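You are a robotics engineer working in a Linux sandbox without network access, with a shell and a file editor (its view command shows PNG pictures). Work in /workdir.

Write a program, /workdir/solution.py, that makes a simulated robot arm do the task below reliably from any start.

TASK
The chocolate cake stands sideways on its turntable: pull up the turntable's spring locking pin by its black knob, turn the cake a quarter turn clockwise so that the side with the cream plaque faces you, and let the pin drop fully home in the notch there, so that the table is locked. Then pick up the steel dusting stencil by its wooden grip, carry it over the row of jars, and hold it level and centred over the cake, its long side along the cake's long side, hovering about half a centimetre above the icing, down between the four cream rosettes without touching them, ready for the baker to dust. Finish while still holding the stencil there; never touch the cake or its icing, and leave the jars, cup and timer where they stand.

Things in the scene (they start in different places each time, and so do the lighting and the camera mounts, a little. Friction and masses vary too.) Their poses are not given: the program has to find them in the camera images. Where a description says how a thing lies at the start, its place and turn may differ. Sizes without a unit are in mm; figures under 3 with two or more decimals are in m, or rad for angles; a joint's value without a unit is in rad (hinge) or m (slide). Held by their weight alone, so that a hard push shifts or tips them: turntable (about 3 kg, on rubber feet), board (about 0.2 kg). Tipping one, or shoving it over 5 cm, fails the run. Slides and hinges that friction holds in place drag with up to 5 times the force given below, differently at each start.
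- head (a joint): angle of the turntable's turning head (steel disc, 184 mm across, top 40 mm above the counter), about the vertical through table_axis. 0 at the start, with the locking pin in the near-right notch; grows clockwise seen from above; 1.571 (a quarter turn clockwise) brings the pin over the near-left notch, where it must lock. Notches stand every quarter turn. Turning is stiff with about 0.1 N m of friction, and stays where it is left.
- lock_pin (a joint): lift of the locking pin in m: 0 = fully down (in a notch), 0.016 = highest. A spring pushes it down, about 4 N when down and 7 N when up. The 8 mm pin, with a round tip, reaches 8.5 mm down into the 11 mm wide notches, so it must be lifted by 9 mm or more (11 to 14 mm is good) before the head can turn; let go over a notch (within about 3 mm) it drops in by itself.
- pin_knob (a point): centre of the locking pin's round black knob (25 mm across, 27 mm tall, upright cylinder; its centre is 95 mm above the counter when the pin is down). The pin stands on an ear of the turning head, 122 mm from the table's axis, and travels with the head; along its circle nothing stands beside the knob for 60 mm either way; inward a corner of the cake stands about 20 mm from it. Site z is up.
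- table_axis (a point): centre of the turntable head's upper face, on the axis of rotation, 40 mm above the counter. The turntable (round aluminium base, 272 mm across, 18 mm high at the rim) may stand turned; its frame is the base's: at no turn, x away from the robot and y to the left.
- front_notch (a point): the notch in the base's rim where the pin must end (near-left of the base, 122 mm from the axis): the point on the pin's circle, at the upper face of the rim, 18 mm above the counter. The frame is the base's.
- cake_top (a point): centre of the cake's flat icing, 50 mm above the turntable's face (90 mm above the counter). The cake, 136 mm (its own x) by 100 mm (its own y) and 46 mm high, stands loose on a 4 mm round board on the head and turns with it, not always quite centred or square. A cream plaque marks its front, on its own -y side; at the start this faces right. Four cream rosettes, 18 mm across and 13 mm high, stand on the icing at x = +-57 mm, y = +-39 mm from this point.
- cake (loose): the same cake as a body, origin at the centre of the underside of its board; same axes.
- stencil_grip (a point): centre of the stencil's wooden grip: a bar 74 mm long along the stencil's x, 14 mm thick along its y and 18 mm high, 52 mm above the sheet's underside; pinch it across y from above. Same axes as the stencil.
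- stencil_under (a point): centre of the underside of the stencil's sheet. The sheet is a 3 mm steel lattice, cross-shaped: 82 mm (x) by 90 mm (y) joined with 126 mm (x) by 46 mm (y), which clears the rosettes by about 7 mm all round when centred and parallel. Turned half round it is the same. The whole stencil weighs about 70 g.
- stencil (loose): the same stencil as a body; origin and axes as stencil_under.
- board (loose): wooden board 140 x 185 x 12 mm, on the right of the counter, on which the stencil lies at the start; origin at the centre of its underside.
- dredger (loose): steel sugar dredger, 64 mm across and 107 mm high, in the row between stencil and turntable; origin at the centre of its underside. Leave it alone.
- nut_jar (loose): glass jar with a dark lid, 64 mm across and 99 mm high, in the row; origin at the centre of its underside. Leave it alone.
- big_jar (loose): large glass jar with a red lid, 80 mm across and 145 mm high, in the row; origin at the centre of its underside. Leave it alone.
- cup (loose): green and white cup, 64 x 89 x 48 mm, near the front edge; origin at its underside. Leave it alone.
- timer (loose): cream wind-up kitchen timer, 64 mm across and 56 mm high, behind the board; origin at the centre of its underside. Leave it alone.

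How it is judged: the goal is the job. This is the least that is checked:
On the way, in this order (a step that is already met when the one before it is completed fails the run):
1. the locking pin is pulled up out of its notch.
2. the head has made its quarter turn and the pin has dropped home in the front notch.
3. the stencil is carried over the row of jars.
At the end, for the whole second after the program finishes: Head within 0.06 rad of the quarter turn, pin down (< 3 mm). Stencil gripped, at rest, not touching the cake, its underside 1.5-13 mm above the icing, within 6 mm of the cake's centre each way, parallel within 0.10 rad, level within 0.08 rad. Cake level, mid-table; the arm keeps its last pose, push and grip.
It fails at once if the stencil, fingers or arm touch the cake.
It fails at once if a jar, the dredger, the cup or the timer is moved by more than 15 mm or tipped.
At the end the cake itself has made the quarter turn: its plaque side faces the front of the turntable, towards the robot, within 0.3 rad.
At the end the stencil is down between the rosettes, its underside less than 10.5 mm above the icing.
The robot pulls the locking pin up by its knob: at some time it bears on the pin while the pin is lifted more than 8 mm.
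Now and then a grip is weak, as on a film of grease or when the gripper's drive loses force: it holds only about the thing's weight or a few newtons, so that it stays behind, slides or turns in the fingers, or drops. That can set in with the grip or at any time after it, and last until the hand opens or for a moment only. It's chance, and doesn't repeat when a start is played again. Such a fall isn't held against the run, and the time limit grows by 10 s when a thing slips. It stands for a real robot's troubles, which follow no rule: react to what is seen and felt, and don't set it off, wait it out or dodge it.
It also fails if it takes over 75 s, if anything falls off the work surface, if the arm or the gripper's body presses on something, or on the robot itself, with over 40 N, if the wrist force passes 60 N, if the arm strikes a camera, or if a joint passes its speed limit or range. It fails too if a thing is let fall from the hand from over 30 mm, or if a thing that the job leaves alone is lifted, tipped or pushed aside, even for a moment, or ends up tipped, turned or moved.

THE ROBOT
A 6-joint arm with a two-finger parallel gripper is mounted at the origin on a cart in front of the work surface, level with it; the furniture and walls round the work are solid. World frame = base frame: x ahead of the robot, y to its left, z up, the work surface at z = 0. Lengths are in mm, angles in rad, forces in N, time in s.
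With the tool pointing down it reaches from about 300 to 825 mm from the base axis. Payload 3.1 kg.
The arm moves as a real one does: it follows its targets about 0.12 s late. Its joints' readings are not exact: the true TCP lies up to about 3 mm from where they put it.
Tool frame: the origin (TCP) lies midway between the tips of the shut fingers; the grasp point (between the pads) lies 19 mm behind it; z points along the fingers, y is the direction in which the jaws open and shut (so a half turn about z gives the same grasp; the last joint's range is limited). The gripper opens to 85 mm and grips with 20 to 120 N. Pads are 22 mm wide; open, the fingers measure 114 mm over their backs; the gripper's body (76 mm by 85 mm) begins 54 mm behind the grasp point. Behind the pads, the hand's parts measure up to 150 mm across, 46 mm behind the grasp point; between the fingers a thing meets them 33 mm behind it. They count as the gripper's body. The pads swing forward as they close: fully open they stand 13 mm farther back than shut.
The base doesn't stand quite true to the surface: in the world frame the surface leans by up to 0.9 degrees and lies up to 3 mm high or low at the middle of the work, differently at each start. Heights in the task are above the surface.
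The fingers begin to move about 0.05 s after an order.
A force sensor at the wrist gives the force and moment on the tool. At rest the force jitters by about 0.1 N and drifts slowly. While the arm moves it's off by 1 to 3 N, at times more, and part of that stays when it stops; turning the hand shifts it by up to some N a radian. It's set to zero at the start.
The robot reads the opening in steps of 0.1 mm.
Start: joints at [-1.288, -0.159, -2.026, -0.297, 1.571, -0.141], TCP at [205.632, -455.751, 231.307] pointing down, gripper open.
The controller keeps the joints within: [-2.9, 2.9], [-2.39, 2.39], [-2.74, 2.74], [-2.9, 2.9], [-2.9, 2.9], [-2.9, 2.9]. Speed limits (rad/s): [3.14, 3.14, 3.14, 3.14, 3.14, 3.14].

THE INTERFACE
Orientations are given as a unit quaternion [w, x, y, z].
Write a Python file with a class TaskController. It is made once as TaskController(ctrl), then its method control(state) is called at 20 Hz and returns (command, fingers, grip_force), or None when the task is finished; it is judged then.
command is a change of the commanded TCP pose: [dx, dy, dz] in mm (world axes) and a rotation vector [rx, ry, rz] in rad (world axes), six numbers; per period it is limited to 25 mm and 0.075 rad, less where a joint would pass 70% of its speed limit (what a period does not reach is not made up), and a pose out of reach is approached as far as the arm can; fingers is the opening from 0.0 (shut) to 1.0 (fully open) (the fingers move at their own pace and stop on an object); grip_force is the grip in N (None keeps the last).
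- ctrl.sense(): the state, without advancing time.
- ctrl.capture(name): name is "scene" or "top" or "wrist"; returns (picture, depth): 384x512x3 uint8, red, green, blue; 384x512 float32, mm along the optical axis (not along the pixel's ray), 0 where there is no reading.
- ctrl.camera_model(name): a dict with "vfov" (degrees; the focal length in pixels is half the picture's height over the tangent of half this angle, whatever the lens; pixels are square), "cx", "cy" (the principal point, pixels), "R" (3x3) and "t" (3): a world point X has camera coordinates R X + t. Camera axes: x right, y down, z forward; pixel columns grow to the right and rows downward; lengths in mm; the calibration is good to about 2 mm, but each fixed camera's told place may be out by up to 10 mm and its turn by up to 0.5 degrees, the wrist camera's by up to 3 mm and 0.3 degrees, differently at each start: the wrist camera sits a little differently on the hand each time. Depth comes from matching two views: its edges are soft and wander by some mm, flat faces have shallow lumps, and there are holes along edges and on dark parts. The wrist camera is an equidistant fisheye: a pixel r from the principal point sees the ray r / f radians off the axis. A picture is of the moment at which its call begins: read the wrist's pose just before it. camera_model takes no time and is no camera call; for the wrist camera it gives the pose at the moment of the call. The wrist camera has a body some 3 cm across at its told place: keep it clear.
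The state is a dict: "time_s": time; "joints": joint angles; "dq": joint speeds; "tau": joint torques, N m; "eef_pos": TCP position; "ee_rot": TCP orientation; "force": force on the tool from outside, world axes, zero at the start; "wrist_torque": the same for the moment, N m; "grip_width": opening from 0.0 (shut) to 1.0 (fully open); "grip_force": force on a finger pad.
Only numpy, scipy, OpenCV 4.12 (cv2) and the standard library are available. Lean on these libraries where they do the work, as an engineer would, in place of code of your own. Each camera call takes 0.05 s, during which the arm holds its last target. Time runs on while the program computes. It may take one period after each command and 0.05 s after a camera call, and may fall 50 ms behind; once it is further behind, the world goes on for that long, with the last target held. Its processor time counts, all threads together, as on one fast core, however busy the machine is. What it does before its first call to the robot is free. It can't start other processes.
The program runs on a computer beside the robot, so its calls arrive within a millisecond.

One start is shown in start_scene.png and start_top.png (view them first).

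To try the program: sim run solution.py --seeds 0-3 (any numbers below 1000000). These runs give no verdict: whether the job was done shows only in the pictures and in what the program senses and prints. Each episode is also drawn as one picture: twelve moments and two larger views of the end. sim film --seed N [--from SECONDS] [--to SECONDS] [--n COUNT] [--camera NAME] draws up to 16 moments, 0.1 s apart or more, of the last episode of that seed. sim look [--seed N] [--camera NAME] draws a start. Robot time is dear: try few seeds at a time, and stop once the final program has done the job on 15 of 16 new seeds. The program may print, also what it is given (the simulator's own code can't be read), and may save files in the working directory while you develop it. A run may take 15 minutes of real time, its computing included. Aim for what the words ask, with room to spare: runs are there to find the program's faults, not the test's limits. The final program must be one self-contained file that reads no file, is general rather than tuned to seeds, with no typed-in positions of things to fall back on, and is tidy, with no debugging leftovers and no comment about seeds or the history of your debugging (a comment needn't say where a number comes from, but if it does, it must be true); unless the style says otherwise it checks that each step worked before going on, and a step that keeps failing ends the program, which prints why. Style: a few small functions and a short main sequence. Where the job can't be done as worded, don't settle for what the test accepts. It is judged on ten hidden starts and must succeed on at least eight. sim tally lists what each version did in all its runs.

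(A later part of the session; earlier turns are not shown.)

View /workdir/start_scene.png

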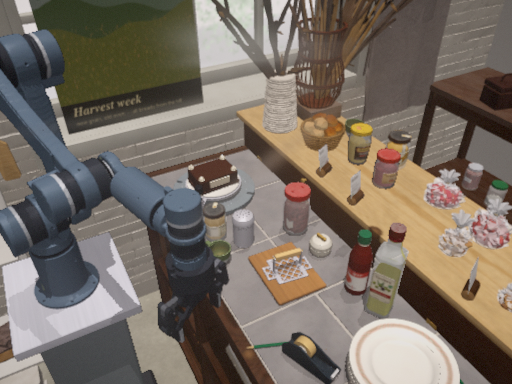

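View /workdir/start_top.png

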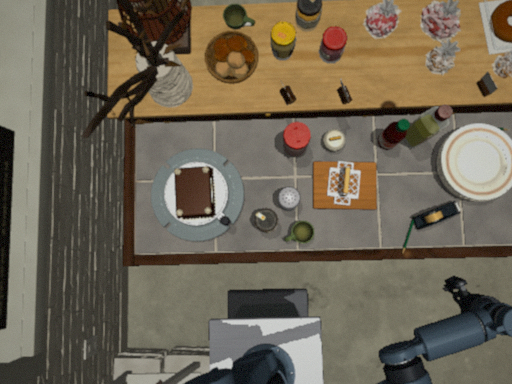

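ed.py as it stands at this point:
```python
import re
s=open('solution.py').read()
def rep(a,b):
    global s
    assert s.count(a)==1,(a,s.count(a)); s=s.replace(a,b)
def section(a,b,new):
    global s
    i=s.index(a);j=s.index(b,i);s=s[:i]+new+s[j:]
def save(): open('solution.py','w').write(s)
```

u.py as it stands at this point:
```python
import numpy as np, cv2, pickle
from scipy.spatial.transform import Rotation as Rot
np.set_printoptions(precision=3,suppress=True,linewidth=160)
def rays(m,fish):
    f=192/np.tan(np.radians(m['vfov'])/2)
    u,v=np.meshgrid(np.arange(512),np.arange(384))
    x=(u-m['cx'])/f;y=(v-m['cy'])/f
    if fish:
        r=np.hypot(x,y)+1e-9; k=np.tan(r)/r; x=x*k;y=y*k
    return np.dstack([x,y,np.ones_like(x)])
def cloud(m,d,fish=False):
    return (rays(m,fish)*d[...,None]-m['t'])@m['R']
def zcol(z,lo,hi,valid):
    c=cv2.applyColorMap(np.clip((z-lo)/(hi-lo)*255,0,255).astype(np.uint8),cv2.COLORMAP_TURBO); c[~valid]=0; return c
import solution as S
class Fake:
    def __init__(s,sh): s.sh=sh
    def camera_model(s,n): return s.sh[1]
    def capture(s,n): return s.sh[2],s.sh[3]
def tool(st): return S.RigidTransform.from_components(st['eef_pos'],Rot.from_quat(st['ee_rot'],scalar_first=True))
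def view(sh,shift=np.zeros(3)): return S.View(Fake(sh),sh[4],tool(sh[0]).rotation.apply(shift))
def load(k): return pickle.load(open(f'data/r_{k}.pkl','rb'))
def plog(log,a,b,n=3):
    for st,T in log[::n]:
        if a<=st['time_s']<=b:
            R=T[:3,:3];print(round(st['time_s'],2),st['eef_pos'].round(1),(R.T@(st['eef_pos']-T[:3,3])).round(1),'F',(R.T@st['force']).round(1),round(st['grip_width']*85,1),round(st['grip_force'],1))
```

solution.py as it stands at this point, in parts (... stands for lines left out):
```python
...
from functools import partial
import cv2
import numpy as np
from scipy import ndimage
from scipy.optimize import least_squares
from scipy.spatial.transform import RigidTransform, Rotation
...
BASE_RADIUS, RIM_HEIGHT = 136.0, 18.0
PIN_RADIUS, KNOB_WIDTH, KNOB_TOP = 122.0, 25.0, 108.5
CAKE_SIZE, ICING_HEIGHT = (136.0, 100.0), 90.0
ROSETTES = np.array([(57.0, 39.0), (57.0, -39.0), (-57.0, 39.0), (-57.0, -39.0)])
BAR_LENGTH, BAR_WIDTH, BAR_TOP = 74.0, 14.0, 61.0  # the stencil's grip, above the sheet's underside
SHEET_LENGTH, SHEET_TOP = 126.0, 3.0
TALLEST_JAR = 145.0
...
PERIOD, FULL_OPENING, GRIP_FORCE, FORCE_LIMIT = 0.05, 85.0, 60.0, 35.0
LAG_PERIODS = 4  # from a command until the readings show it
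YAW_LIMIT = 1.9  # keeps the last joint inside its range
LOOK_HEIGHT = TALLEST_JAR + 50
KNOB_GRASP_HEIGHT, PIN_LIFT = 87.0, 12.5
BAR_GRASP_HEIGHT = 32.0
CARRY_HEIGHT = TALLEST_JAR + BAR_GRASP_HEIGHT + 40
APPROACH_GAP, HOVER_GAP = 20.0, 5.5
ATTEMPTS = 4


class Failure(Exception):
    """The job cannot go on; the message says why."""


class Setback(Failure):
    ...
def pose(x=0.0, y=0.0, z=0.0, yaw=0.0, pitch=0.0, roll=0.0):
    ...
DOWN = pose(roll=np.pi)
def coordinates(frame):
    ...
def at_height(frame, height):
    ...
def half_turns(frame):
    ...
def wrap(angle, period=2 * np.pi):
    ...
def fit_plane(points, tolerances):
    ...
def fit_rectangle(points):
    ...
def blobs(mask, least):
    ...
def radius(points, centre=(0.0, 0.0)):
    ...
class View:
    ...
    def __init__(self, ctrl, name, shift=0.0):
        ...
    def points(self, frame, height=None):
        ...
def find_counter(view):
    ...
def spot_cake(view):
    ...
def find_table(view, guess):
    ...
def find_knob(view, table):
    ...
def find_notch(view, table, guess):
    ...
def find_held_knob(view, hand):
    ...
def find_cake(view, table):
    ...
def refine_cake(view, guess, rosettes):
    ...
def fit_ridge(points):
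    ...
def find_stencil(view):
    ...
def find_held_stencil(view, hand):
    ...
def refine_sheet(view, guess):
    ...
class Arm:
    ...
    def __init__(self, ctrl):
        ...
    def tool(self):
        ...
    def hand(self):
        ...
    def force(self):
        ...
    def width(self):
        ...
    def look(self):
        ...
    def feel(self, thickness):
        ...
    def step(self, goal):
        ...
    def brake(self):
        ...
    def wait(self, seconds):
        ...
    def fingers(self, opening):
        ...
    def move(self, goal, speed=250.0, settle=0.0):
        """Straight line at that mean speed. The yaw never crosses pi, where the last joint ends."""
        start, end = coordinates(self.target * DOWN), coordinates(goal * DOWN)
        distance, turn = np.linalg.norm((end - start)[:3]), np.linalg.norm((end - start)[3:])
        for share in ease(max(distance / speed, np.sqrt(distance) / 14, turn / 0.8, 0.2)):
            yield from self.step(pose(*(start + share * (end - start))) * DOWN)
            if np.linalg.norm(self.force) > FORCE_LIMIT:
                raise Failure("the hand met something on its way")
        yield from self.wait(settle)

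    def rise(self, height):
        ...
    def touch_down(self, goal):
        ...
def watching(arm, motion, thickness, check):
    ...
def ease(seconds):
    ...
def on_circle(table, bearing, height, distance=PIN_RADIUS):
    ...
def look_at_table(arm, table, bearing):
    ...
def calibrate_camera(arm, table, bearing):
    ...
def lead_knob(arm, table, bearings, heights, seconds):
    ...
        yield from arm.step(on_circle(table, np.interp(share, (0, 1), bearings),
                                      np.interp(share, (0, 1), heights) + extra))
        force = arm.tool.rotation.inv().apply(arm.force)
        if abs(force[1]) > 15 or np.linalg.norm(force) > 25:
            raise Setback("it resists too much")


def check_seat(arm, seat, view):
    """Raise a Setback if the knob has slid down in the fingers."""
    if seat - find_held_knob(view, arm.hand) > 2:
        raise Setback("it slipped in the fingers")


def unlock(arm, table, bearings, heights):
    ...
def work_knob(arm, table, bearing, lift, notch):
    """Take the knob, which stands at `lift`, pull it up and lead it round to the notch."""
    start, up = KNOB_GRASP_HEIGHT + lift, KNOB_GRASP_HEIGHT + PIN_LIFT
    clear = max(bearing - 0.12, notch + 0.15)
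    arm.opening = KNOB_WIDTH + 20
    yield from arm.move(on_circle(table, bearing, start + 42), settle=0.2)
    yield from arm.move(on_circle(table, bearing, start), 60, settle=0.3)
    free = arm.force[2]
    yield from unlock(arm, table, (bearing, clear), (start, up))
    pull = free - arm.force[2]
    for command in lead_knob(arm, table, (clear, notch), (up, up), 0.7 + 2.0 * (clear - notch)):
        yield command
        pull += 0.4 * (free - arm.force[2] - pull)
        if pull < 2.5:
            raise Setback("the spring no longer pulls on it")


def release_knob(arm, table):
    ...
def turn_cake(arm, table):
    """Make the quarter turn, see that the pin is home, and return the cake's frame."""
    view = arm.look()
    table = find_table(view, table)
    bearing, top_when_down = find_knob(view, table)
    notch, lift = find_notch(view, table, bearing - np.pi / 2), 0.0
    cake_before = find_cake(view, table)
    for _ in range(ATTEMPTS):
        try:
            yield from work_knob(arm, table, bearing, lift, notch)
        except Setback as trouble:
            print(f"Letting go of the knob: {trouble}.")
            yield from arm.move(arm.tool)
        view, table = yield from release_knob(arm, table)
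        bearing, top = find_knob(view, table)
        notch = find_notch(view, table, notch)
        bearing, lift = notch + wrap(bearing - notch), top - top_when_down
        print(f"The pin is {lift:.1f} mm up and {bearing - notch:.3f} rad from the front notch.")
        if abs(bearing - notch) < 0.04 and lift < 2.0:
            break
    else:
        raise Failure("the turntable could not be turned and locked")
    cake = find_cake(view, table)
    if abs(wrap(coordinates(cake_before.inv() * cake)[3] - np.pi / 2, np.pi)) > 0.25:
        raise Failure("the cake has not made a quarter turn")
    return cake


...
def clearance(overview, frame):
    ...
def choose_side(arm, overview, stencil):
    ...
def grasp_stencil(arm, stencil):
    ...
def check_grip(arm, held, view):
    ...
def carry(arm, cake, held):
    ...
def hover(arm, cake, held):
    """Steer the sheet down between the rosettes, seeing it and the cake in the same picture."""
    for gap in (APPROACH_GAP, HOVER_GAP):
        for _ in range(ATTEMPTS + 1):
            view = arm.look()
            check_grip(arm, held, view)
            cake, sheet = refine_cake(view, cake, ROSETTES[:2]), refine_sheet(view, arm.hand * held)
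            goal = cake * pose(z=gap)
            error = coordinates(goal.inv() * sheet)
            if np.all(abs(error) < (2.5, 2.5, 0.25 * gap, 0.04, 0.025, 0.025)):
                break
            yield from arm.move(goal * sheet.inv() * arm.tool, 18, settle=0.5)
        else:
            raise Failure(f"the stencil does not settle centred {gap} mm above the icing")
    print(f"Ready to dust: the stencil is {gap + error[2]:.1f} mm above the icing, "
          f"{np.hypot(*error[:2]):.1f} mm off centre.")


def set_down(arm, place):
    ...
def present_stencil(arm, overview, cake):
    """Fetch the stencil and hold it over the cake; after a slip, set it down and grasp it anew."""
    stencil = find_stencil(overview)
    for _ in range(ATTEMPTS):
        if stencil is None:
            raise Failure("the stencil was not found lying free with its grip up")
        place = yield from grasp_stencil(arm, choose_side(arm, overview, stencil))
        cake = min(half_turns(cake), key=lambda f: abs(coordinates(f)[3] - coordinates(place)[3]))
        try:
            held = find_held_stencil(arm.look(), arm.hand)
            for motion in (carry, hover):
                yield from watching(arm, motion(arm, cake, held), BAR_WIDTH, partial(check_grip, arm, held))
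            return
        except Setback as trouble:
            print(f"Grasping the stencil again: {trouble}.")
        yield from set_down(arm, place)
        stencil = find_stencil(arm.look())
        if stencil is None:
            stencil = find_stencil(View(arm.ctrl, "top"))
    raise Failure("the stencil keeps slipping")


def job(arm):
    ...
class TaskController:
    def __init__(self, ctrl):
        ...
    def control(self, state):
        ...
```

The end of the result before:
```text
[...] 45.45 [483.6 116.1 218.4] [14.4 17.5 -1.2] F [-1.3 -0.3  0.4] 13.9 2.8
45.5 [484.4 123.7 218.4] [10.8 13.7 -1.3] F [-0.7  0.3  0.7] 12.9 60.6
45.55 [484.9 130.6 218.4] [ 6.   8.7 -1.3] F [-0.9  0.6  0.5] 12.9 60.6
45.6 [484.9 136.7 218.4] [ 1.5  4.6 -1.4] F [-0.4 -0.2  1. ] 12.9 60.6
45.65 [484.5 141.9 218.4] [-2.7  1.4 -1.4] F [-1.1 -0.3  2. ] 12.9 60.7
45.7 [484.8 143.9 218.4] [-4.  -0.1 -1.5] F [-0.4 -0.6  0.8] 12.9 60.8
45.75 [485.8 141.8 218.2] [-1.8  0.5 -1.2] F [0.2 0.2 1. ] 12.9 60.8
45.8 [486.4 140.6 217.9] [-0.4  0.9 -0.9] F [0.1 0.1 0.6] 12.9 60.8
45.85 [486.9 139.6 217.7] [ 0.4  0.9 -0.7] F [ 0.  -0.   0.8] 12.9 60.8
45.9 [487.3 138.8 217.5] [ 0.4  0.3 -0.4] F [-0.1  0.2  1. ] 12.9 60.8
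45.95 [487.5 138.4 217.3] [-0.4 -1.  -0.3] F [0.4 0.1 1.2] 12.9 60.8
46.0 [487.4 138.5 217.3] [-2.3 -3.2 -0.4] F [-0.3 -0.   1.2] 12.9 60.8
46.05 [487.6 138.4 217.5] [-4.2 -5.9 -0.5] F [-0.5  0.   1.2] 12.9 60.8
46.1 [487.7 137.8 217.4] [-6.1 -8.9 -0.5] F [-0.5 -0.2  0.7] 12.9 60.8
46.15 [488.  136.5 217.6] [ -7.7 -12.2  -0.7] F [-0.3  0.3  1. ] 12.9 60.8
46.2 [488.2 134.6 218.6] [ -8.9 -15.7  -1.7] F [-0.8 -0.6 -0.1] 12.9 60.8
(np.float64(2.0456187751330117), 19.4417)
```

```bash
cd /workdir; cat > e8.py <<'E'
from ed import *
rep("ATTEMPTS = 4","ATTEMPTS = 6");rep("range(ATTEMPTS + 1)","range(ATTEMPTS)")
rep("        for share in ease(max(distance / speed, np.sqrt(distance) / 14, turn / 0.8, 0.2)):",
"""        turn += distance / 400  # the last joint also makes up for the swing of the first
        for share in ease(max(distance / speed, np.sqrt(distance) / 14, turn / 0.9, 0.2)):""")
save()
E
python3 e8.py; sim run solution.py --seeds 100-107
```

```text
seed 100: ran (34.05 s, 0.25 s of it while the program computed)
  peaks (forces smoothed over 0.04 s; joint_speed as a share of its limit): {'wrist_N': 12.23, 'joint_speed': 0.43}
  printed:
    The pin is 0.0 mm up and 0.009 rad from the front notch.
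    Ready to dust: the stencil is 5.3 mm above the icing, 0.5 mm off centre.
seed 101: ran (33.41 s, 0.36 s of it while the program computed)
  peaks (forces smoothed over 0.04 s; joint_speed as a share of its limit): {'wrist_N': 14.25, 'joint_speed': 0.43}
  printed:
    The pin is -0.0 mm up and -0.004 rad from the front notch.
    Ready to dust: the stencil is 5.3 mm above the icing, 0.6 mm off centre.
seed 102: ran (33.67 s, 0.33 s of it while the program computed)
  peaks (forces smoothed over 0.04 s; joint_speed as a share of its limit): {'wrist_N': 13.03, 'joint_speed': 0.43}
  printed:
    The pin is 0.1 mm up and 0.016 rad from the front notch.
    Ready to dust: the stencil is 5.3 mm above the icing, 0.5 mm off centre.
seed 103: ran (40.8 s, 0.4 s of it while the program computed)
  peaks (forces smoothed over 0.04 s; joint_speed as a share of its limit): {'wrist_N': 13.02, 'joint_speed': 0.42}
  printed:
    The pin is -0.1 mm up and 0.008 rad from the front notch.
    Grasping the stencil again: the fingers have no firm hold of it.
    Ready to dust: the stencil is 4.2 mm above the icing, 0.6 mm off centre.
seed 104: ran (42.97 s, 0.32 s of it while the program computed)
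  peaks (forces smoothed over 0.04 s; joint_speed as a share of its limit): {'wrist_N': 12.97, 'joint_speed': 0.43}
  printed:
    The pin is -0.3 mm up and 0.005 rad from the front notch.
    Grasping the stencil again: the fingers have no firm hold of it.
    Ready to dust: the stencil is 5.1 mm above the icing, 0.7 mm off centre.
seed 105: ran (34.08 s, 0.48 s of it while the program computed)
  peaks (forces smoothed over 0.04 s; joint_speed as a share of its limit): {'wrist_N': 15.16, 'joint_speed': 0.41}
  printed:
    The pin is -0.1 mm up and 0.015 rad from the front notch.
    Ready to dust: the stencil is 5.4 mm above the icing, 0.4 mm off centre.
seed 106: ran (33.32 s, 0.42 s of it while the program computed)
  peaks (forces smoothed over 0.04 s; joint_speed as a share of its limit): {'wrist_N': 11.62, 'joint_speed': 0.43}
  printed:
    The pin is -0.3 mm up and 0.017 rad from the front notch.
    Ready to dust: the stencil is 5.1 mm above the icing, 0.4 mm off centre.
seed 107: ran (34.1 s, 0.3 s of it while the program computed)
  peaks (forces smoothed over 0.04 s; joint_speed as a share of its limit): {'wrist_N': 13.28, 'joint_speed': 0.44}
  printed:
    The pin is 0.3 mm up and 0.015 rad from the front notch.
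    Ready to dust: the stencil is 5.3 mm above the icing, 0.2 mm off centre.
seed 100 drawn, picture: /workdir/pics/film_36_100.png
seed 101 drawn, picture: /workdir/pics/film_36_101.png
seed 102 drawn, picture: /workdir/pics/film_36_102.png
seed 103 drawn, picture: /workdir/pics/film_36_103.png
seed 104 drawn, picture: /workdir/pics/film_36_104.png
seed 105 drawn, picture: /workdir/pics/film_36_105.png
seed 106 drawn, picture: /workdir/pics/film_36_106.png
seed 107 drawn, picture: /workdir/pics/film_36_107.png
8 run
```

```bash
cd /workdir; python3 -c "
import cv2,numpy as np
I=[cv2.resize(cv2.imread(f'pics/film_36_{i}.png')[675:],None,fx=.85,fy=.85,interpolation=3) for i in range(100,108)]
cv2.imwrite('m.png',np.hstack([np.vstack(I[:4]),np.vstack(I[4:])]))"
```

View /workdir/m.png

View /workdir/pics/film_36_104.png

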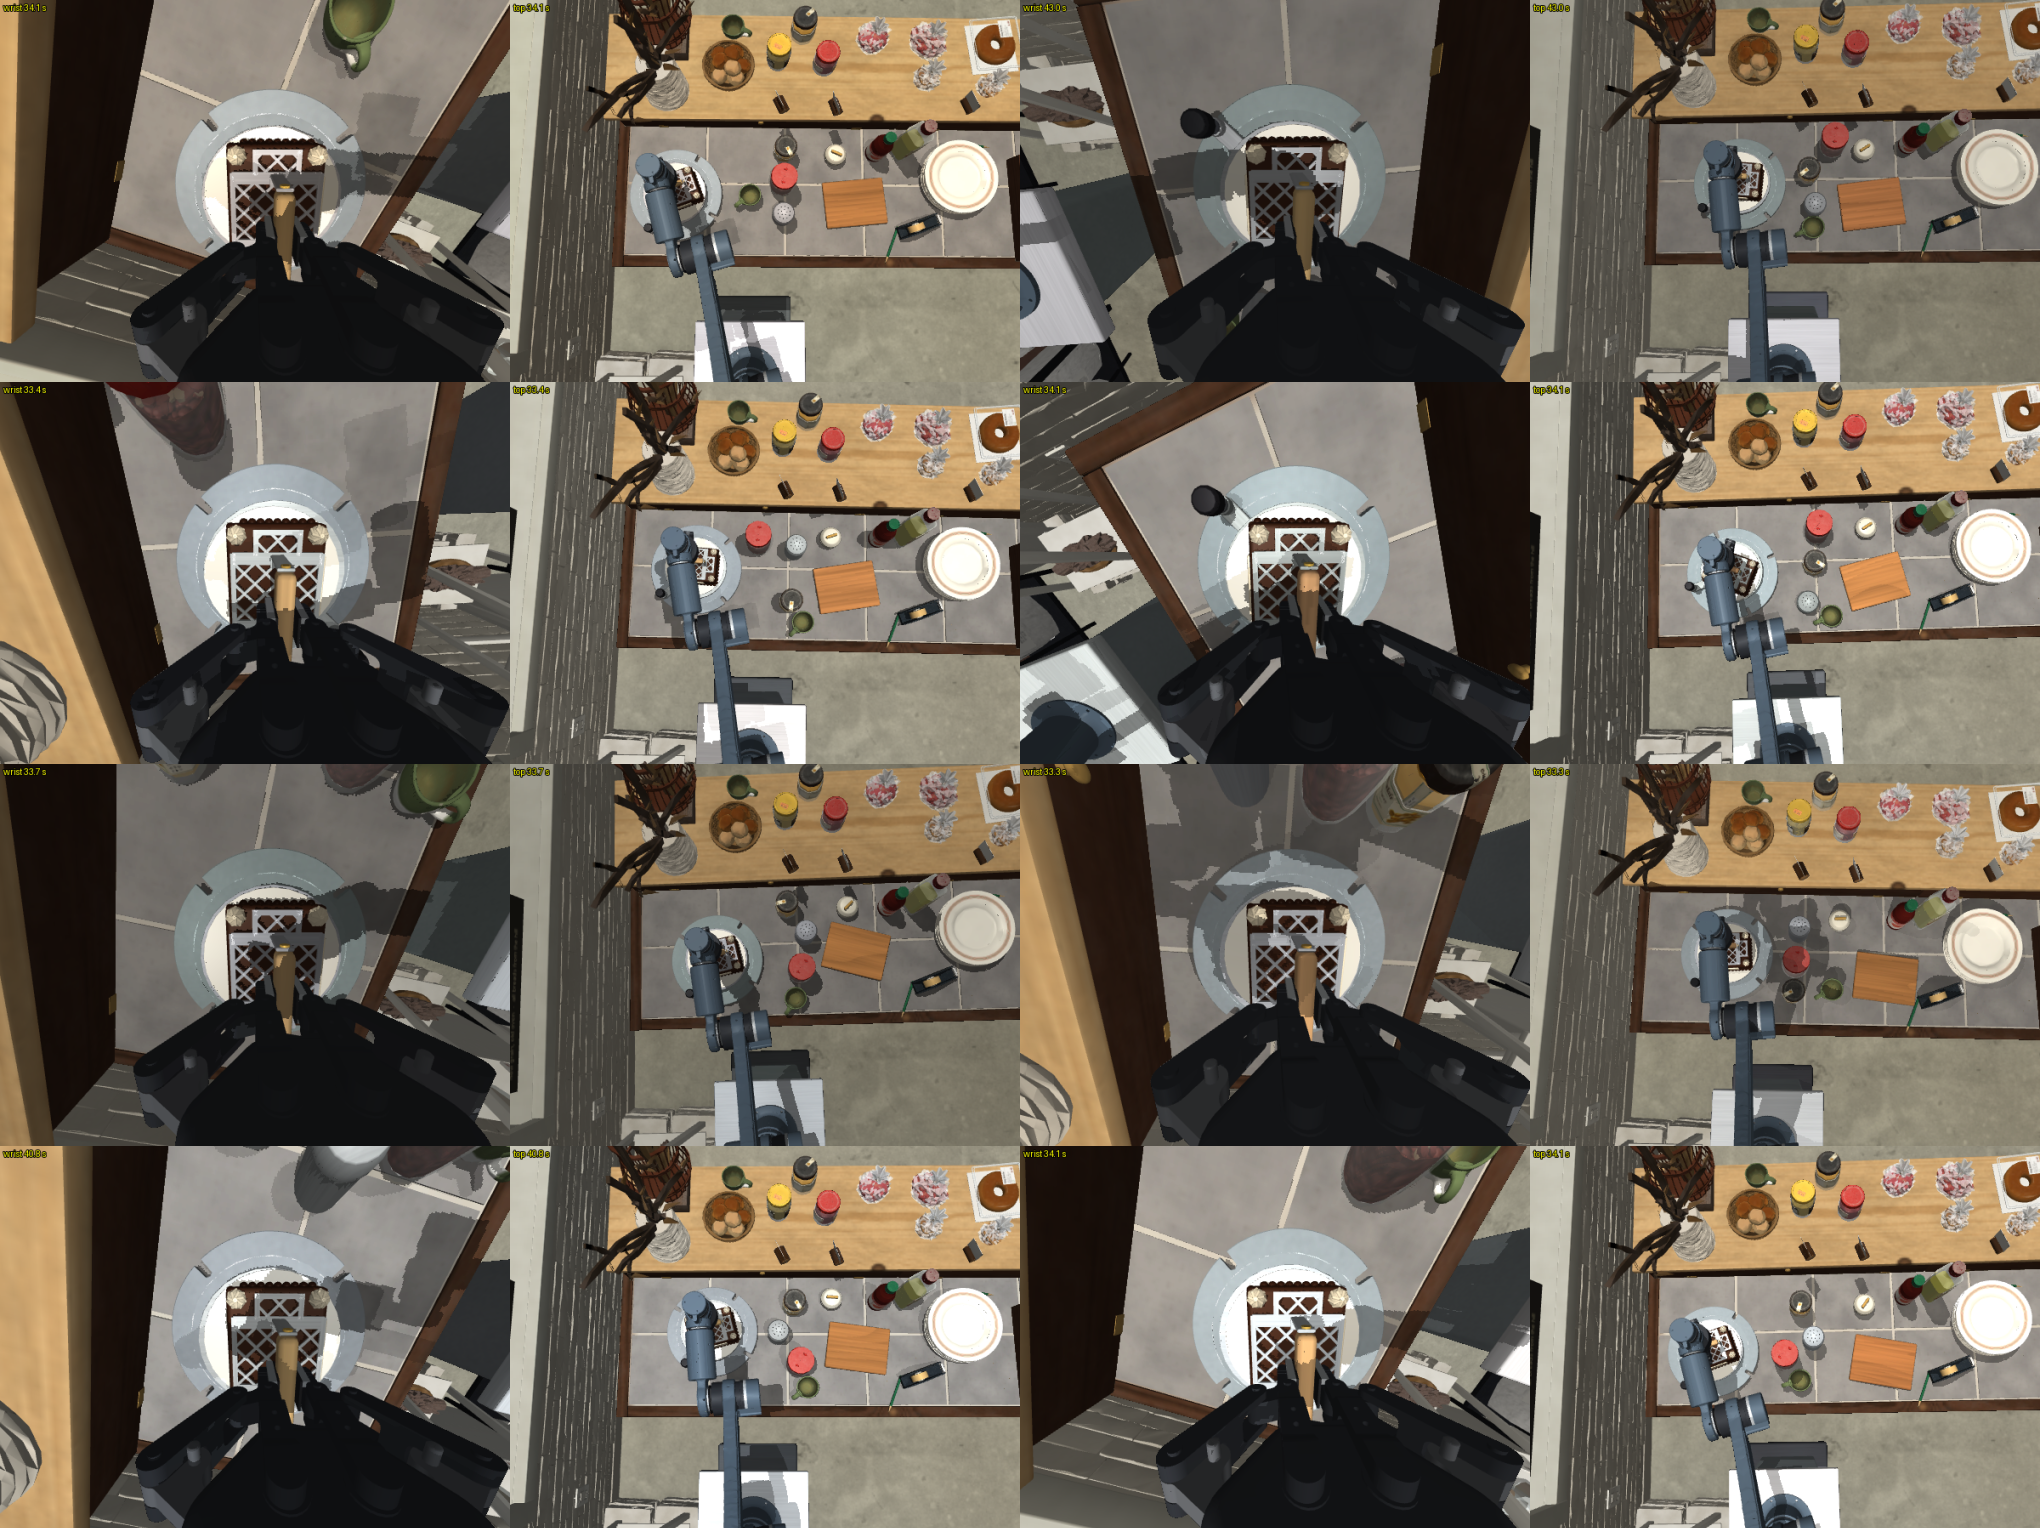

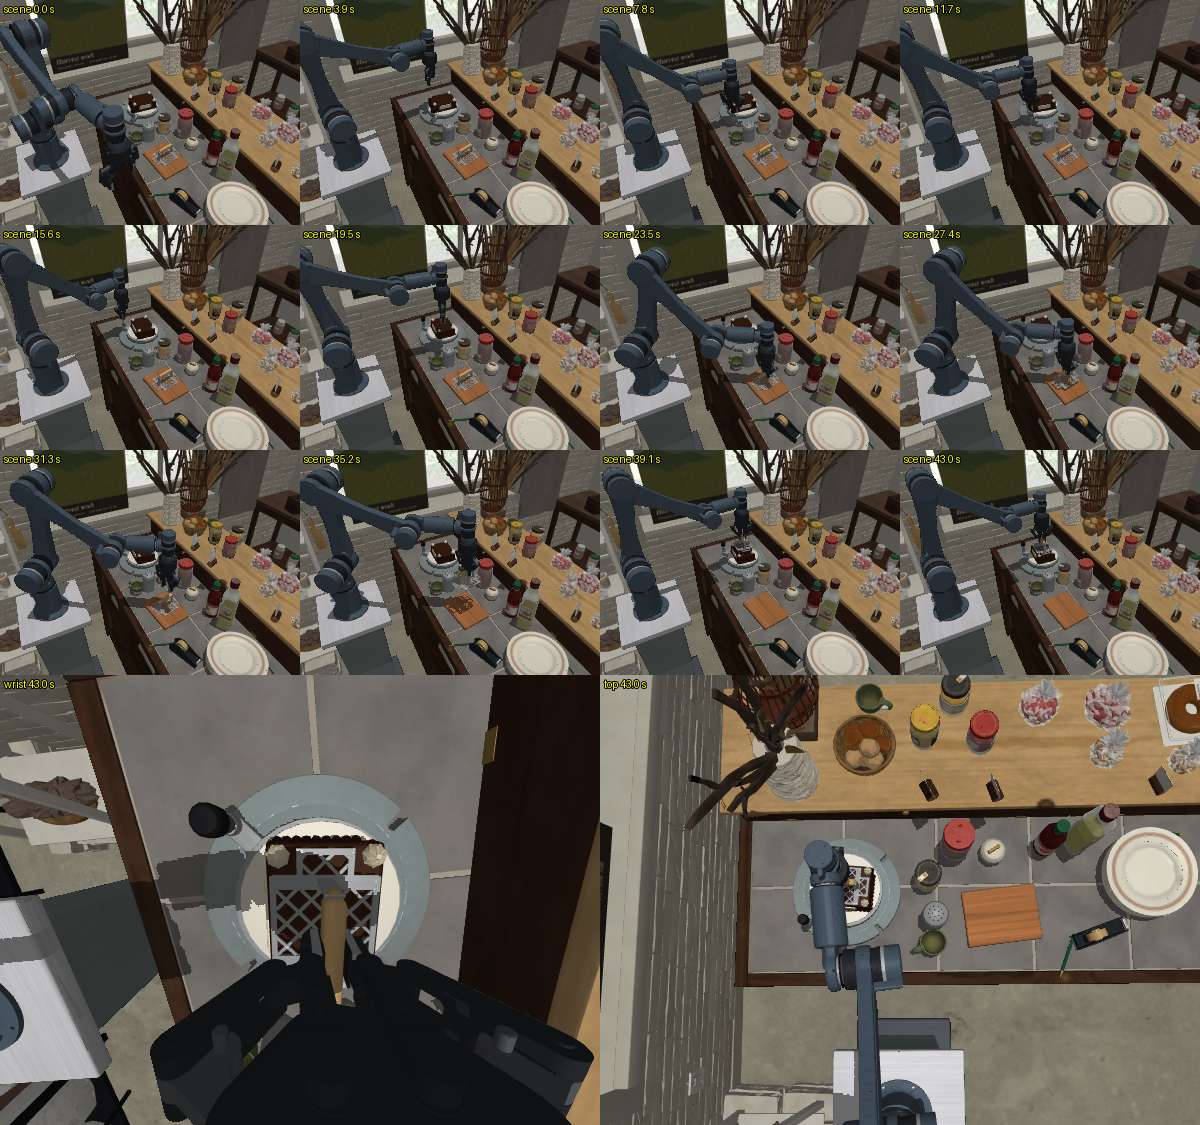

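```bash
cd /workdir; python3 -c "
from u import *
for k in (18836,5181,32636):
    sh,log,shift=load(k)
    I=[i for i,(s,T) in enumerate(log) if s['grip_force']>30 and s['grip_width']*85>18]
    print(k);plog(log[I[0]+5:I[0]+6],0,99,1);plog(log[I[-1]-14:I[-1]+6],0,99,2)
"
```

```text
18836
8.68 [453.  105.   94.3] [-0.1  0.3 -0.3] F [-0.2 -0.4 -3.4] 21.9 58.7
15.48 [381.3 258.5 104.2] [-0.6  4.6  0.8] F [ 5.7 -2.7  6.2] 21.9 59.5
15.58 [381.8 259.8 104.2] [-0.7  3.5  0.8] F [ 5.1 -3.   6.4] 21.9 59.5
15.68 [382.1 260.5 104.3] [-0.7  2.8  0.8] F [ 5.  -3.   6.4] 21.9 59.5
15.78 [382.1 260.7 104.3] [-0.7  2.6  0.8] F [ 4.9 -3.   6.5] 21.9 59.5
15.88 [382.2 260.8 104.4] [-0.7  2.5  0.8] F [ 4.9 -2.9  6.4] 21.9 59.5
15.98 [382.2 260.8 104.4] [-0.7  2.5  0.8] F [ 4.9 -2.8  6.6] 21.9 59.5
16.08 [382.2 260.8 104.4] [-0.7  2.5  0.8] F [ 4.9 -2.9  6.6] 21.9 59.5
16.18 [382.2 260.8 104.4] [-0.7  2.5  0.8] F [ 4.8 -2.9  6.5] 21.9 59.5
16.28 [382.6 261.4 105.3] [-0.5  1.8 -0.1] F [-0.2 -0.3 -0.3] 35.1 0.0
16.38 [383.4 262.  105.8] [-0.   0.9 -0.6] F [ 0.2 -0.3 -0.2] 44.9 0.0
5181
8.81 [438.3 132.2  88.8] [ 0.3 -0.5 -0.3] F [-5.7 -5.9 -9.2] 22.2 58.5
23.61 [490.7 293.6 102.8] [-0.1  2.5 -0.1] F [0.6 4.1 6.8] 22.1 59.5
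23.71 [492.3 294.4 102.8] [-0.1  1.2  0. ] F [0.7 4.3 6.5] 22.1 59.5
23.81 [493.2 294.9 102.8] [-0.1  0.3  0.1] F [0.7 4.4 6.9] 22.1 59.5
23.91 [493.4 295.  102.8] [-0.1  0.1  0.1] F [0.7 4.1 6.9] 22.1 59.5
24.01 [493.4 295.  102.8] [-0.1  0.1  0.2] F [0.7 4.1 7. ] 22.1 59.5
24.11 [493.4 294.9 102.8] [-0.1  0.1  0.2] F [0.8 3.9 6.9] 22.1 59.5
24.21 [493.4 294.9 102.8] [-0.1  0.1  0.3] F [0.8 3.8 6.9] 22.1 59.5
24.31 [493.4 294.9 102.8] [-0.1  0.1  0.3] F [0.7 3.5 6.9] 22.1 59.5
24.41 [495.5 296.  105.8] [-0.2 -2.4 -2.7] F [-0.5 -0.8 -2.1] 35.4 0.0
24.51 [495.4 296.  105.6] [-0.2 -2.2 -2.4] F [-0.2 -0.1  0.1] 44.9 0.0
32636
8.79 [446.1 129.5  91.7] [ 0.2 -0.7 -0.1] F [-1.9 -1.1 -4.6] 21.9 58.7
22.14 [471.3 296.8 103.9] [-0.8  3.   1.1] F [-0.3 -0.   7.1] 21.9 59.1
22.24 [472.6 297.8 104.1] [-0.8  1.7  0.7] F [-0.2  0.1  6.9] 21.9 59.1
22.34 [473.4 298.4 104.1] [-0.8  0.7  0.4] F [-0.2  0.9  7. ] 21.9 59.1
22.44 [473.6 298.5 103.9] [-0.8  0.4  0.3] F [-0.2  0.6  7. ] 21.9 59.1
22.54 [473.6 298.6 103.7] [-0.8  0.4  0.3] F [0.1 0.7 7.1] 21.9 59.1
22.64 [473.6 298.6 103.5] [-0.8  0.4  0.4] F [0.1 0.5 7. ] 21.9 59.1
22.74 [473.6 298.6 103.4] [-0.8  0.4  0.4] F [0.3 0.3 7.1] 21.9 59.1
22.84 [473.6 298.5 103.2] [-0.8  0.4  0.5] F [ 0.3 -0.   7. ] 21.9 59.1
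22.94 [475.  299.3 105.2] [-0.6 -1.1 -1.4] F [-0.1 -0.7 -1.6] 35.1 0.0
23.04 [474.9 299.3 105.1] [-0.6 -1.1 -1.3] F [-0.2  0.3 -0.4] 44.9 0.0
```

```bash
cd /workdir; cat > e9.py <<'E'
from ed import *
rep('''def check_seat(''','''def creep_to(arm, table, bearing):
    """A stiff head stalls the arm short of its goal: turn on until the readings say it is there."""
    nudge = table * pose(yaw=-0.2 / PIN_RADIUS) * table.inv()
    for _ in range(40):
        if (on_circle(table, bearing, 0).inv() * arm.tool).translation[1] < 0.7:
            return
        yield from arm.step(nudge * arm.target)
    raise Setback("the head stops short of the notch")


def check_seat(''')
rep('''            raise Setback("the spring no longer pulls on it")
''','''            raise Setback("the spring no longer pulls on it")
    yield from creep_to(arm, table, notch)
''')
rep("notch, lift = find_notch(view, table, bearing - np.pi / 2), 0.0","notch, lift, miss = find_notch(view, table, bearing - np.pi / 2), 0.0, 0.0")
rep("yield from work_knob(arm, table, bearing, lift, notch)","yield from work_knob(arm, table, bearing, lift, notch - miss)")
rep('''lift < 2.0:
            break
''','''lift < 2.0:
            break
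        if abs(bearing - notch) < 0.06:
            miss += 0.7 * (bearing - notch)  # a near miss corrects the next aim
''')
save()
E
python3 e9.py; sim run solution.py --seeds 200-207
```

```text
seed 200: ran (32.96 s, 0.26 s of it while the program computed)
  peaks (forces smoothed over 0.04 s; joint_speed as a share of its limit): {'wrist_N': 14.51, 'joint_speed': 0.43}
  printed:
    The pin is -0.3 mm up and 0.007 rad from the front notch.
    Ready to dust: the stencil is 5.2 mm above the icing, 0.2 mm off centre.
seed 201: ran (34.25 s, 0.35 s of it while the program computed)
  peaks (forces smoothed over 0.04 s; joint_speed as a share of its limit): {'wrist_N': 14.98, 'joint_speed': 0.43}
  printed:
    The pin is 0.0 mm up and 0.001 rad from the front notch.
    Ready to dust: the stencil is 5.3 mm above the icing, 0.2 mm off centre.
seed 202: ran (32.08 s, 0.28 s of it while the program computed)
  peaks (forces smoothed over 0.04 s; joint_speed as a share of its limit): {'wrist_N': 13.12, 'joint_speed': 0.43}
  printed:
    The pin is -0.1 mm up and 0.022 rad from the front notch.
    Ready to dust: the stencil is 5.3 mm above the icing, 0.2 mm off centre.
seed 203: ran (33.82 s, 0.42 s of it while the program computed)
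  peaks (forces smoothed over 0.04 s; joint_speed as a share of its limit): {'wrist_N': 15.84, 'joint_speed': 0.43}
  printed:
    The pin is -0.2 mm up and 0.010 rad from the front notch.
    Ready to dust: the stencil is 5.3 mm above the icing, 1.4 mm off centre.
seed 204: ran (32.85 s, 0.3 s of it while the program computed)
  peaks (forces smoothed over 0.04 s; joint_speed as a share of its limit): {'wrist_N': 12.75, 'joint_speed': 0.44}
  printed:
    The pin is -0.1 mm up and 0.009 rad from the front notch.
    Ready to dust: the stencil is 5.2 mm above the icing, 0.6 mm off centre.
seed 205: ran (33.26 s, 0.31 s of it while the program computed)
  peaks (forces smoothed over 0.04 s; joint_speed as a share of its limit): {'wrist_N': 11.35, 'joint_speed': 0.43}
  printed:
    The pin is 0.0 mm up and 0.015 rad from the front notch.
    Ready to dust: the stencil is 5.7 mm above the icing, 0.5 mm off centre.
seed 206: ran (35.22 s, 0.42 s of it while the program computed)
  peaks (forces smoothed over 0.04 s; joint_speed as a share of its limit): {'wrist_N': 14.22, 'joint_speed': 0.42}
  printed:
    The pin is -0.1 mm up and 0.015 rad from the front notch.
    Ready to dust: the stencil is 5.2 mm above the icing, 0.4 mm off centre.
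seed 207: ran (33.48 s, 0.38 s of it while the program computed)
  peaks (forces smoothed over 0.04 s; joint_speed as a share of its limit): {'wrist_N': 15.56, 'joint_speed': 0.42}
  printed:
    The pin is -0.0 mm up and -0.003 rad from the front notch.
    Ready to dust: the stencil is 5.3 mm above the icing, 0.8 mm off centre.
seed 200 drawn, picture: /workdir/pics/film_44_200.png
seed 201 drawn, picture: /workdir/pics/film_44_201.png
seed 202 drawn, picture: /workdir/pics/film_44_202.png
seed 203 drawn, picture: /workdir/pics/film_44_203.png
seed 204 drawn, picture: /workdir/pics/film_44_204.png
seed 205 drawn, picture: /workdir/pics/film_44_205.png
seed 206 drawn, picture: /workdir/pics/film_44_206.png
seed 207 drawn, picture: /workdir/pics/film_44_207.png
8 run
```

```bash
cd /workdir; sim run solution.py --seeds 208-215 | grep -v drawn; python3 -c "
import cv2,numpy as np,glob
T=[]
for i in range(200,216):
    f=cv2.imread(glob.glob(f'pics/film_*_{i}.png')[0])
    a=np.hstack([f[770:1010,190:430],f[770:1010,720:1080]])
    b=cv2.resize(np.hstack([f[75:195,100:250],f[525:645,1000:1150]]),(600,240))
    T.append(cv2.resize(np.vstack([a,b]),None,fx=.83,fy=.83,interpolation=3))
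cv2.imwrite('m.png',np.vstack([np.hstack(T[i:i+4]) for i in range(0,16,4)]))"
```

View /workdir/m.png

```text
seed 208: ran (34.56 s, 0.41 s of it while the program computed)
  peaks (forces smoothed over 0.04 s; joint_speed as a share of its limit): {'wrist_N': 14.21, 'joint_speed': 0.43}
  printed:
    The pin is 0.1 mm up and 0.004 rad from the front notch.
    Ready to dust: the stencil is 5.3 mm above the icing, 0.4 mm off centre.
seed 209: ran (46.41 s, 0.36 s of it while the program computed)
  peaks (forces smoothed over 0.04 s; joint_speed as a share of its limit): {'wrist_N': 12.98, 'joint_speed': 0.44}
  printed:
    The pin is -0.2 mm up and 0.016 rad from the front notch.
    Grasping the stencil again: the fingers have no firm hold of it.
    Ready to dust: the stencil is 5.2 mm above the icing, 0.8 mm off centre.
seed 210: ran (34.18 s, 0.38 s of it while the program computed)
  peaks (forces smoothed over 0.04 s; joint_speed as a share of its limit): {'wrist_N': 16.64, 'joint_speed': 0.43}
  printed:
    The pin is -0.0 mm up and 0.008 rad from the front notch.
    Ready to dust: the stencil is 5.2 mm above the icing, 0.7 mm off centre.
seed 211: ran (35.9 s, 0.55 s of it while the program computed)
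  peaks (forces smoothed over 0.04 s; joint_speed as a share of its limit): {'wrist_N': 13.3, 'joint_speed': 0.42}
  printed:
    The pin is 0.0 mm up and -0.007 rad from the front notch.
    Ready to dust: the stencil is 5.2 mm above the icing, 0.6 mm off centre.
seed 212: ran (33.22 s, 0.37 s of it while the program computed)
  peaks (forces smoothed over 0.04 s; joint_speed as a share of its limit): {'wrist_N': 12.1, 'joint_speed': 0.43}
  printed:
    The pin is -0.0 mm up and 0.012 rad from the front notch.
    Ready to dust: the stencil is 5.5 mm above the icing, 0.4 mm off centre.
seed 213: ran (32.67 s, 0.22 s of it while the program computed)
  peaks (forces smoothed over 0.04 s; joint_speed as a share of its limit): {'wrist_N': 12.46, 'joint_speed': 0.44}
  printed:
    The pin is -0.3 mm up and 0.013 rad from the front notch.
    Ready to dust: the stencil is 5.3 mm above the icing, 0.3 mm off centre.
seed 214: ran (33.96 s, 0.21 s of it while the program computed)
  peaks (forces smoothed over 0.04 s; joint_speed as a share of its limit): {'wrist_N': 15.22, 'joint_speed': 0.42}
  printed:
    The pin is -0.1 mm up and 0.001 rad from the front notch.
    Ready to dust: the stencil is 5.1 mm above the icing, 0.5 mm off centre.
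seed 215: ran (32.91 s, 0.31 s of it while the program computed)
  peaks (forces smoothed over 0.04 s; joint_speed as a share of its limit): {'wrist_N': 13.11, 'joint_speed': 0.44}
  printed:
    The pin is -0.2 mm up and 0.002 rad from the front notch.
    Ready to dust: the stencil is 4.9 mm above the icing, 0.3 mm off centre.
8 run
```

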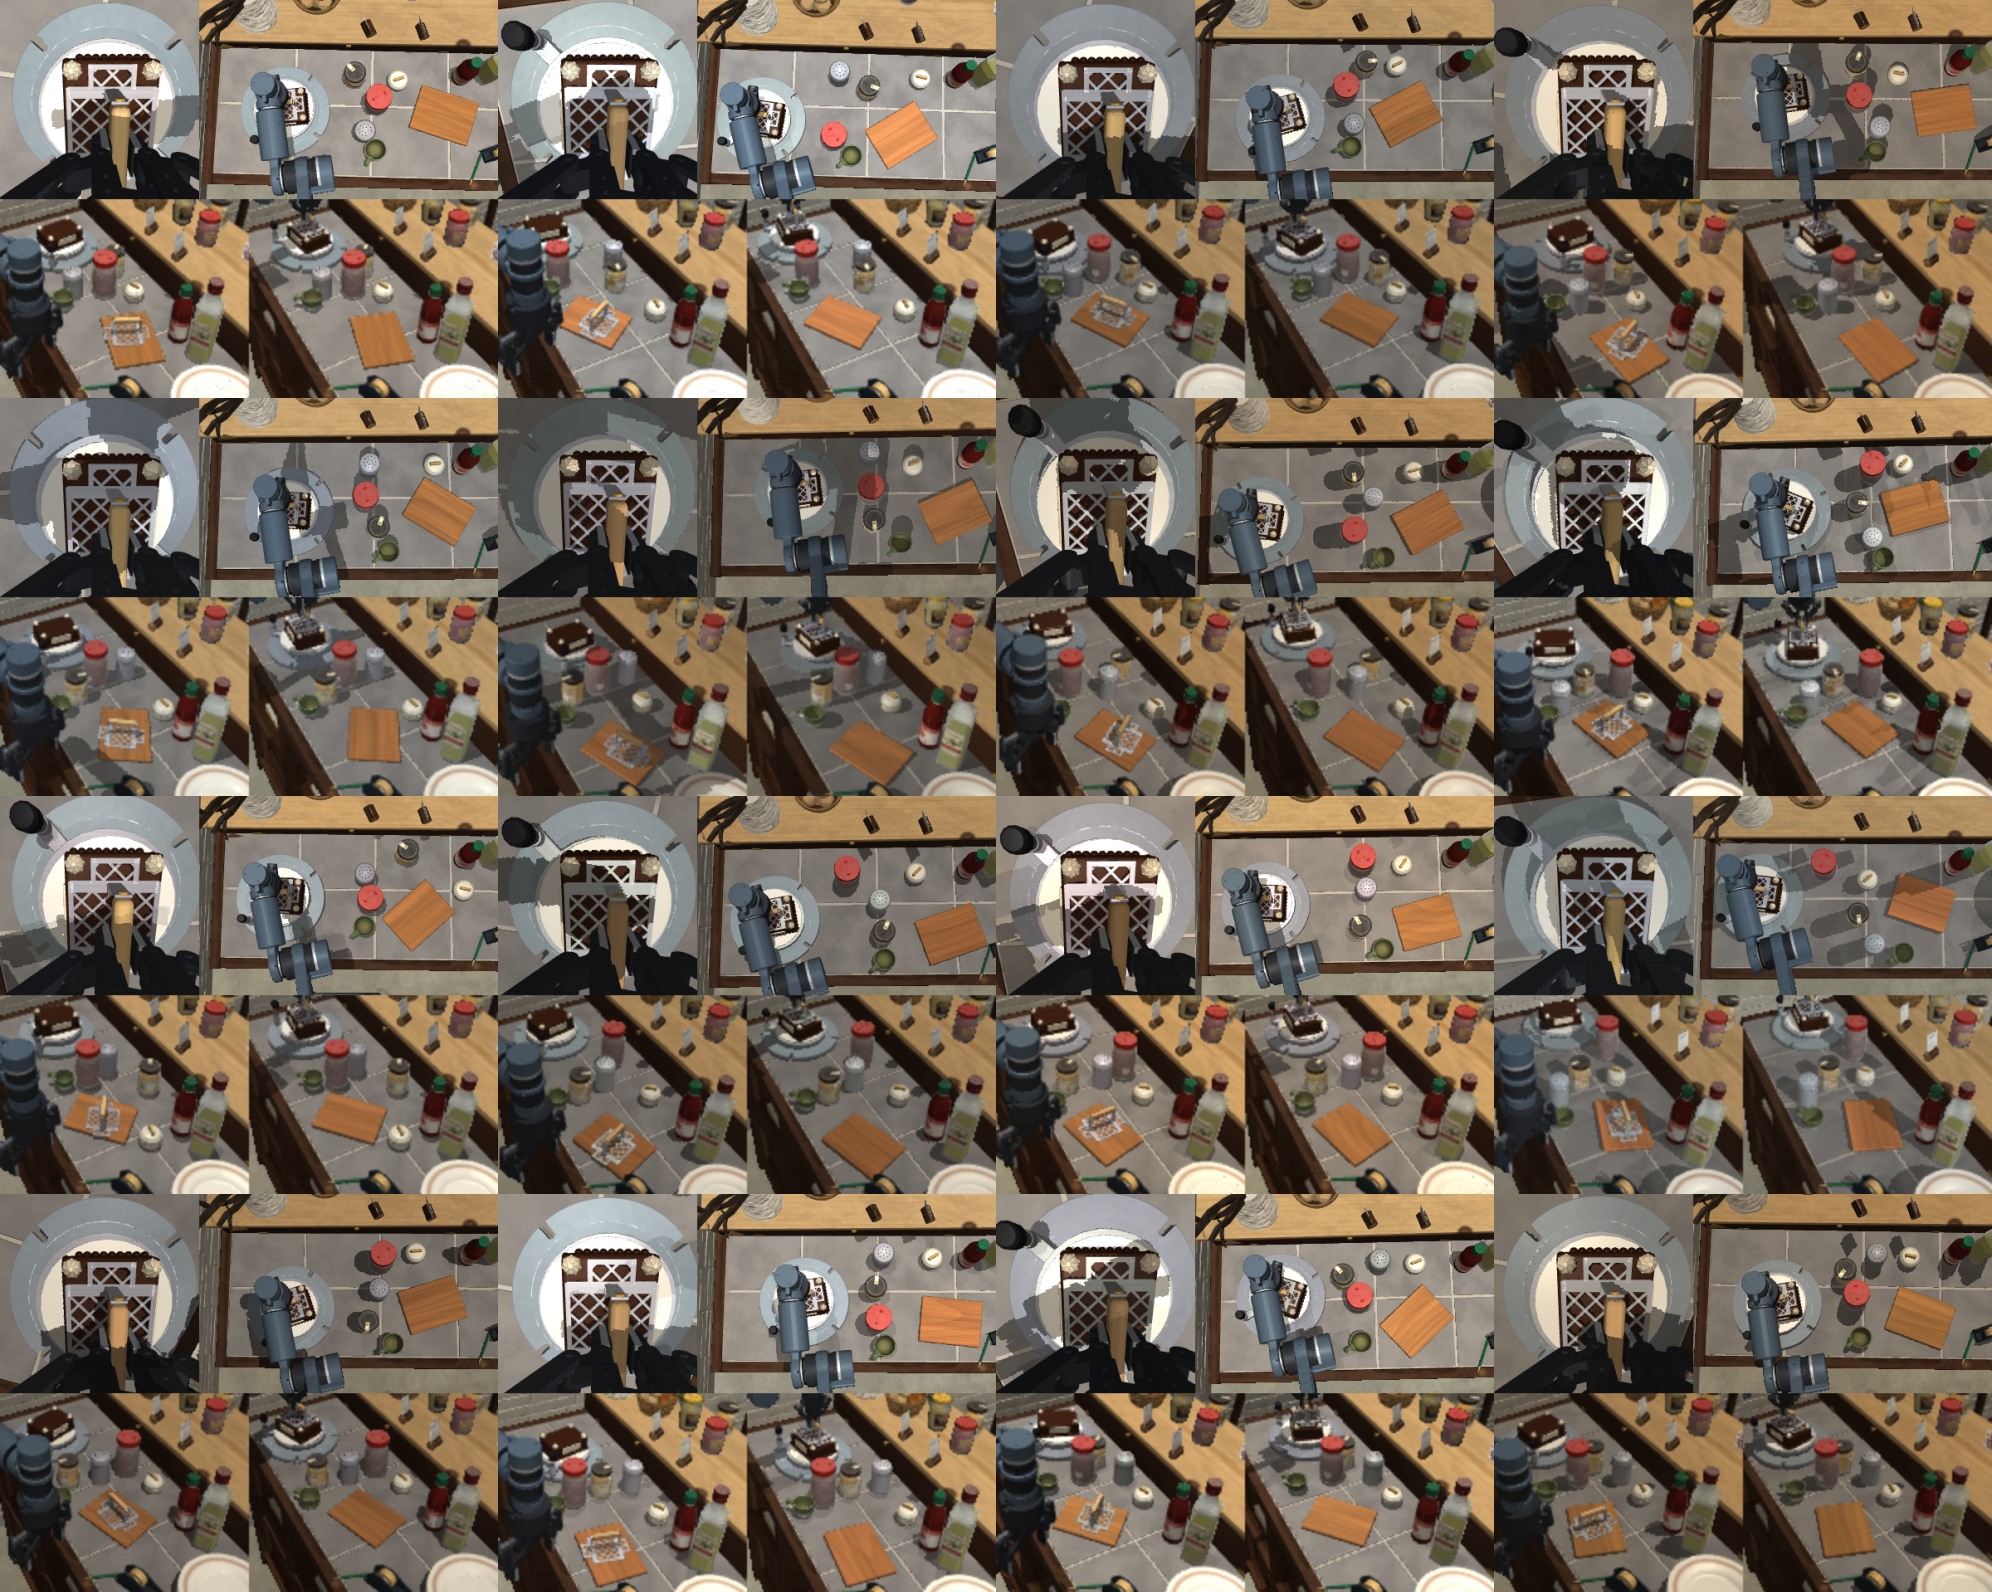

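```bash
cd /workdir; sim tally; grep -nE "seed|open\(|pickle|debug" solution.py; python3 -c "import solution" && wc -l solution.py; rm -rf data __pycache__ dev*.py e[0-9].py ed.py t[0-9].py u.py probe?.py rec.txt inj.txt o.txt m.png; ls
```

```text
versions 1-2: 9 runs
version 3, dev.py: 2 runs, on seeds 2-3; peak wrist force 16 N, highest fall 0 mm, largest shift of a thing to be left alone 0 mm
version 4, dev.py: 4 runs, on seeds 4-7; peak wrist force 15 N, highest fall 0 mm, largest shift of a thing to be left alone 0 mm
version 5, dev.py: 6 runs, on seeds 8-13; peak wrist force 19 N, highest fall 0 mm, largest shift of a thing to be left alone 0 mm
version 6, devA.py: 1 runs, on seeds 14; peak wrist force 27 N, highest fall 5 mm, largest shift of a thing to be left alone 0 mm
version 7, devB.py: 1 runs, on seeds 12; peak wrist force 19 N, highest fall 0 mm, largest shift of a thing to be left alone 0 mm
version 8, devA.py: 1 runs, on seeds 15; peak wrist force 15 N, highest fall 0 mm, largest shift of a thing to be left alone 0 mm
version 9, devB.py: 1 runs, on seeds 12; peak wrist force 16 N, highest fall 0 mm, largest shift of a thing to be left alone 0 mm
version 10, devA.py: 1 runs, on seeds 15; peak wrist force 15 N, highest fall 0 mm, largest shift of a thing to be left alone 0 mm
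version 11, devB.py: 1 runs, on seeds 12; peak wrist force 16 N, highest fall 620 mm, largest shift of a thing to be left alone 1 mm
version 12, devB.py: 1 runs, on seeds 16; peak wrist force 13 N, highest fall 57 mm, largest shift of a thing to be left alone 0 mm
version 13, solution.py: 8 runs, on seeds 100-107; peak wrist force 15 N, highest fall 0 mm, largest shift of a thing to be left alone 0 mm
version 14, solution.py as it stands: 16 runs, on seeds 200-215; peak wrist force 17 N, highest fall 0 mm, largest shift of a thing to be left alone 0 mm
638 solution.py
pics
solution.py
start_scene.png
start_top.png
```

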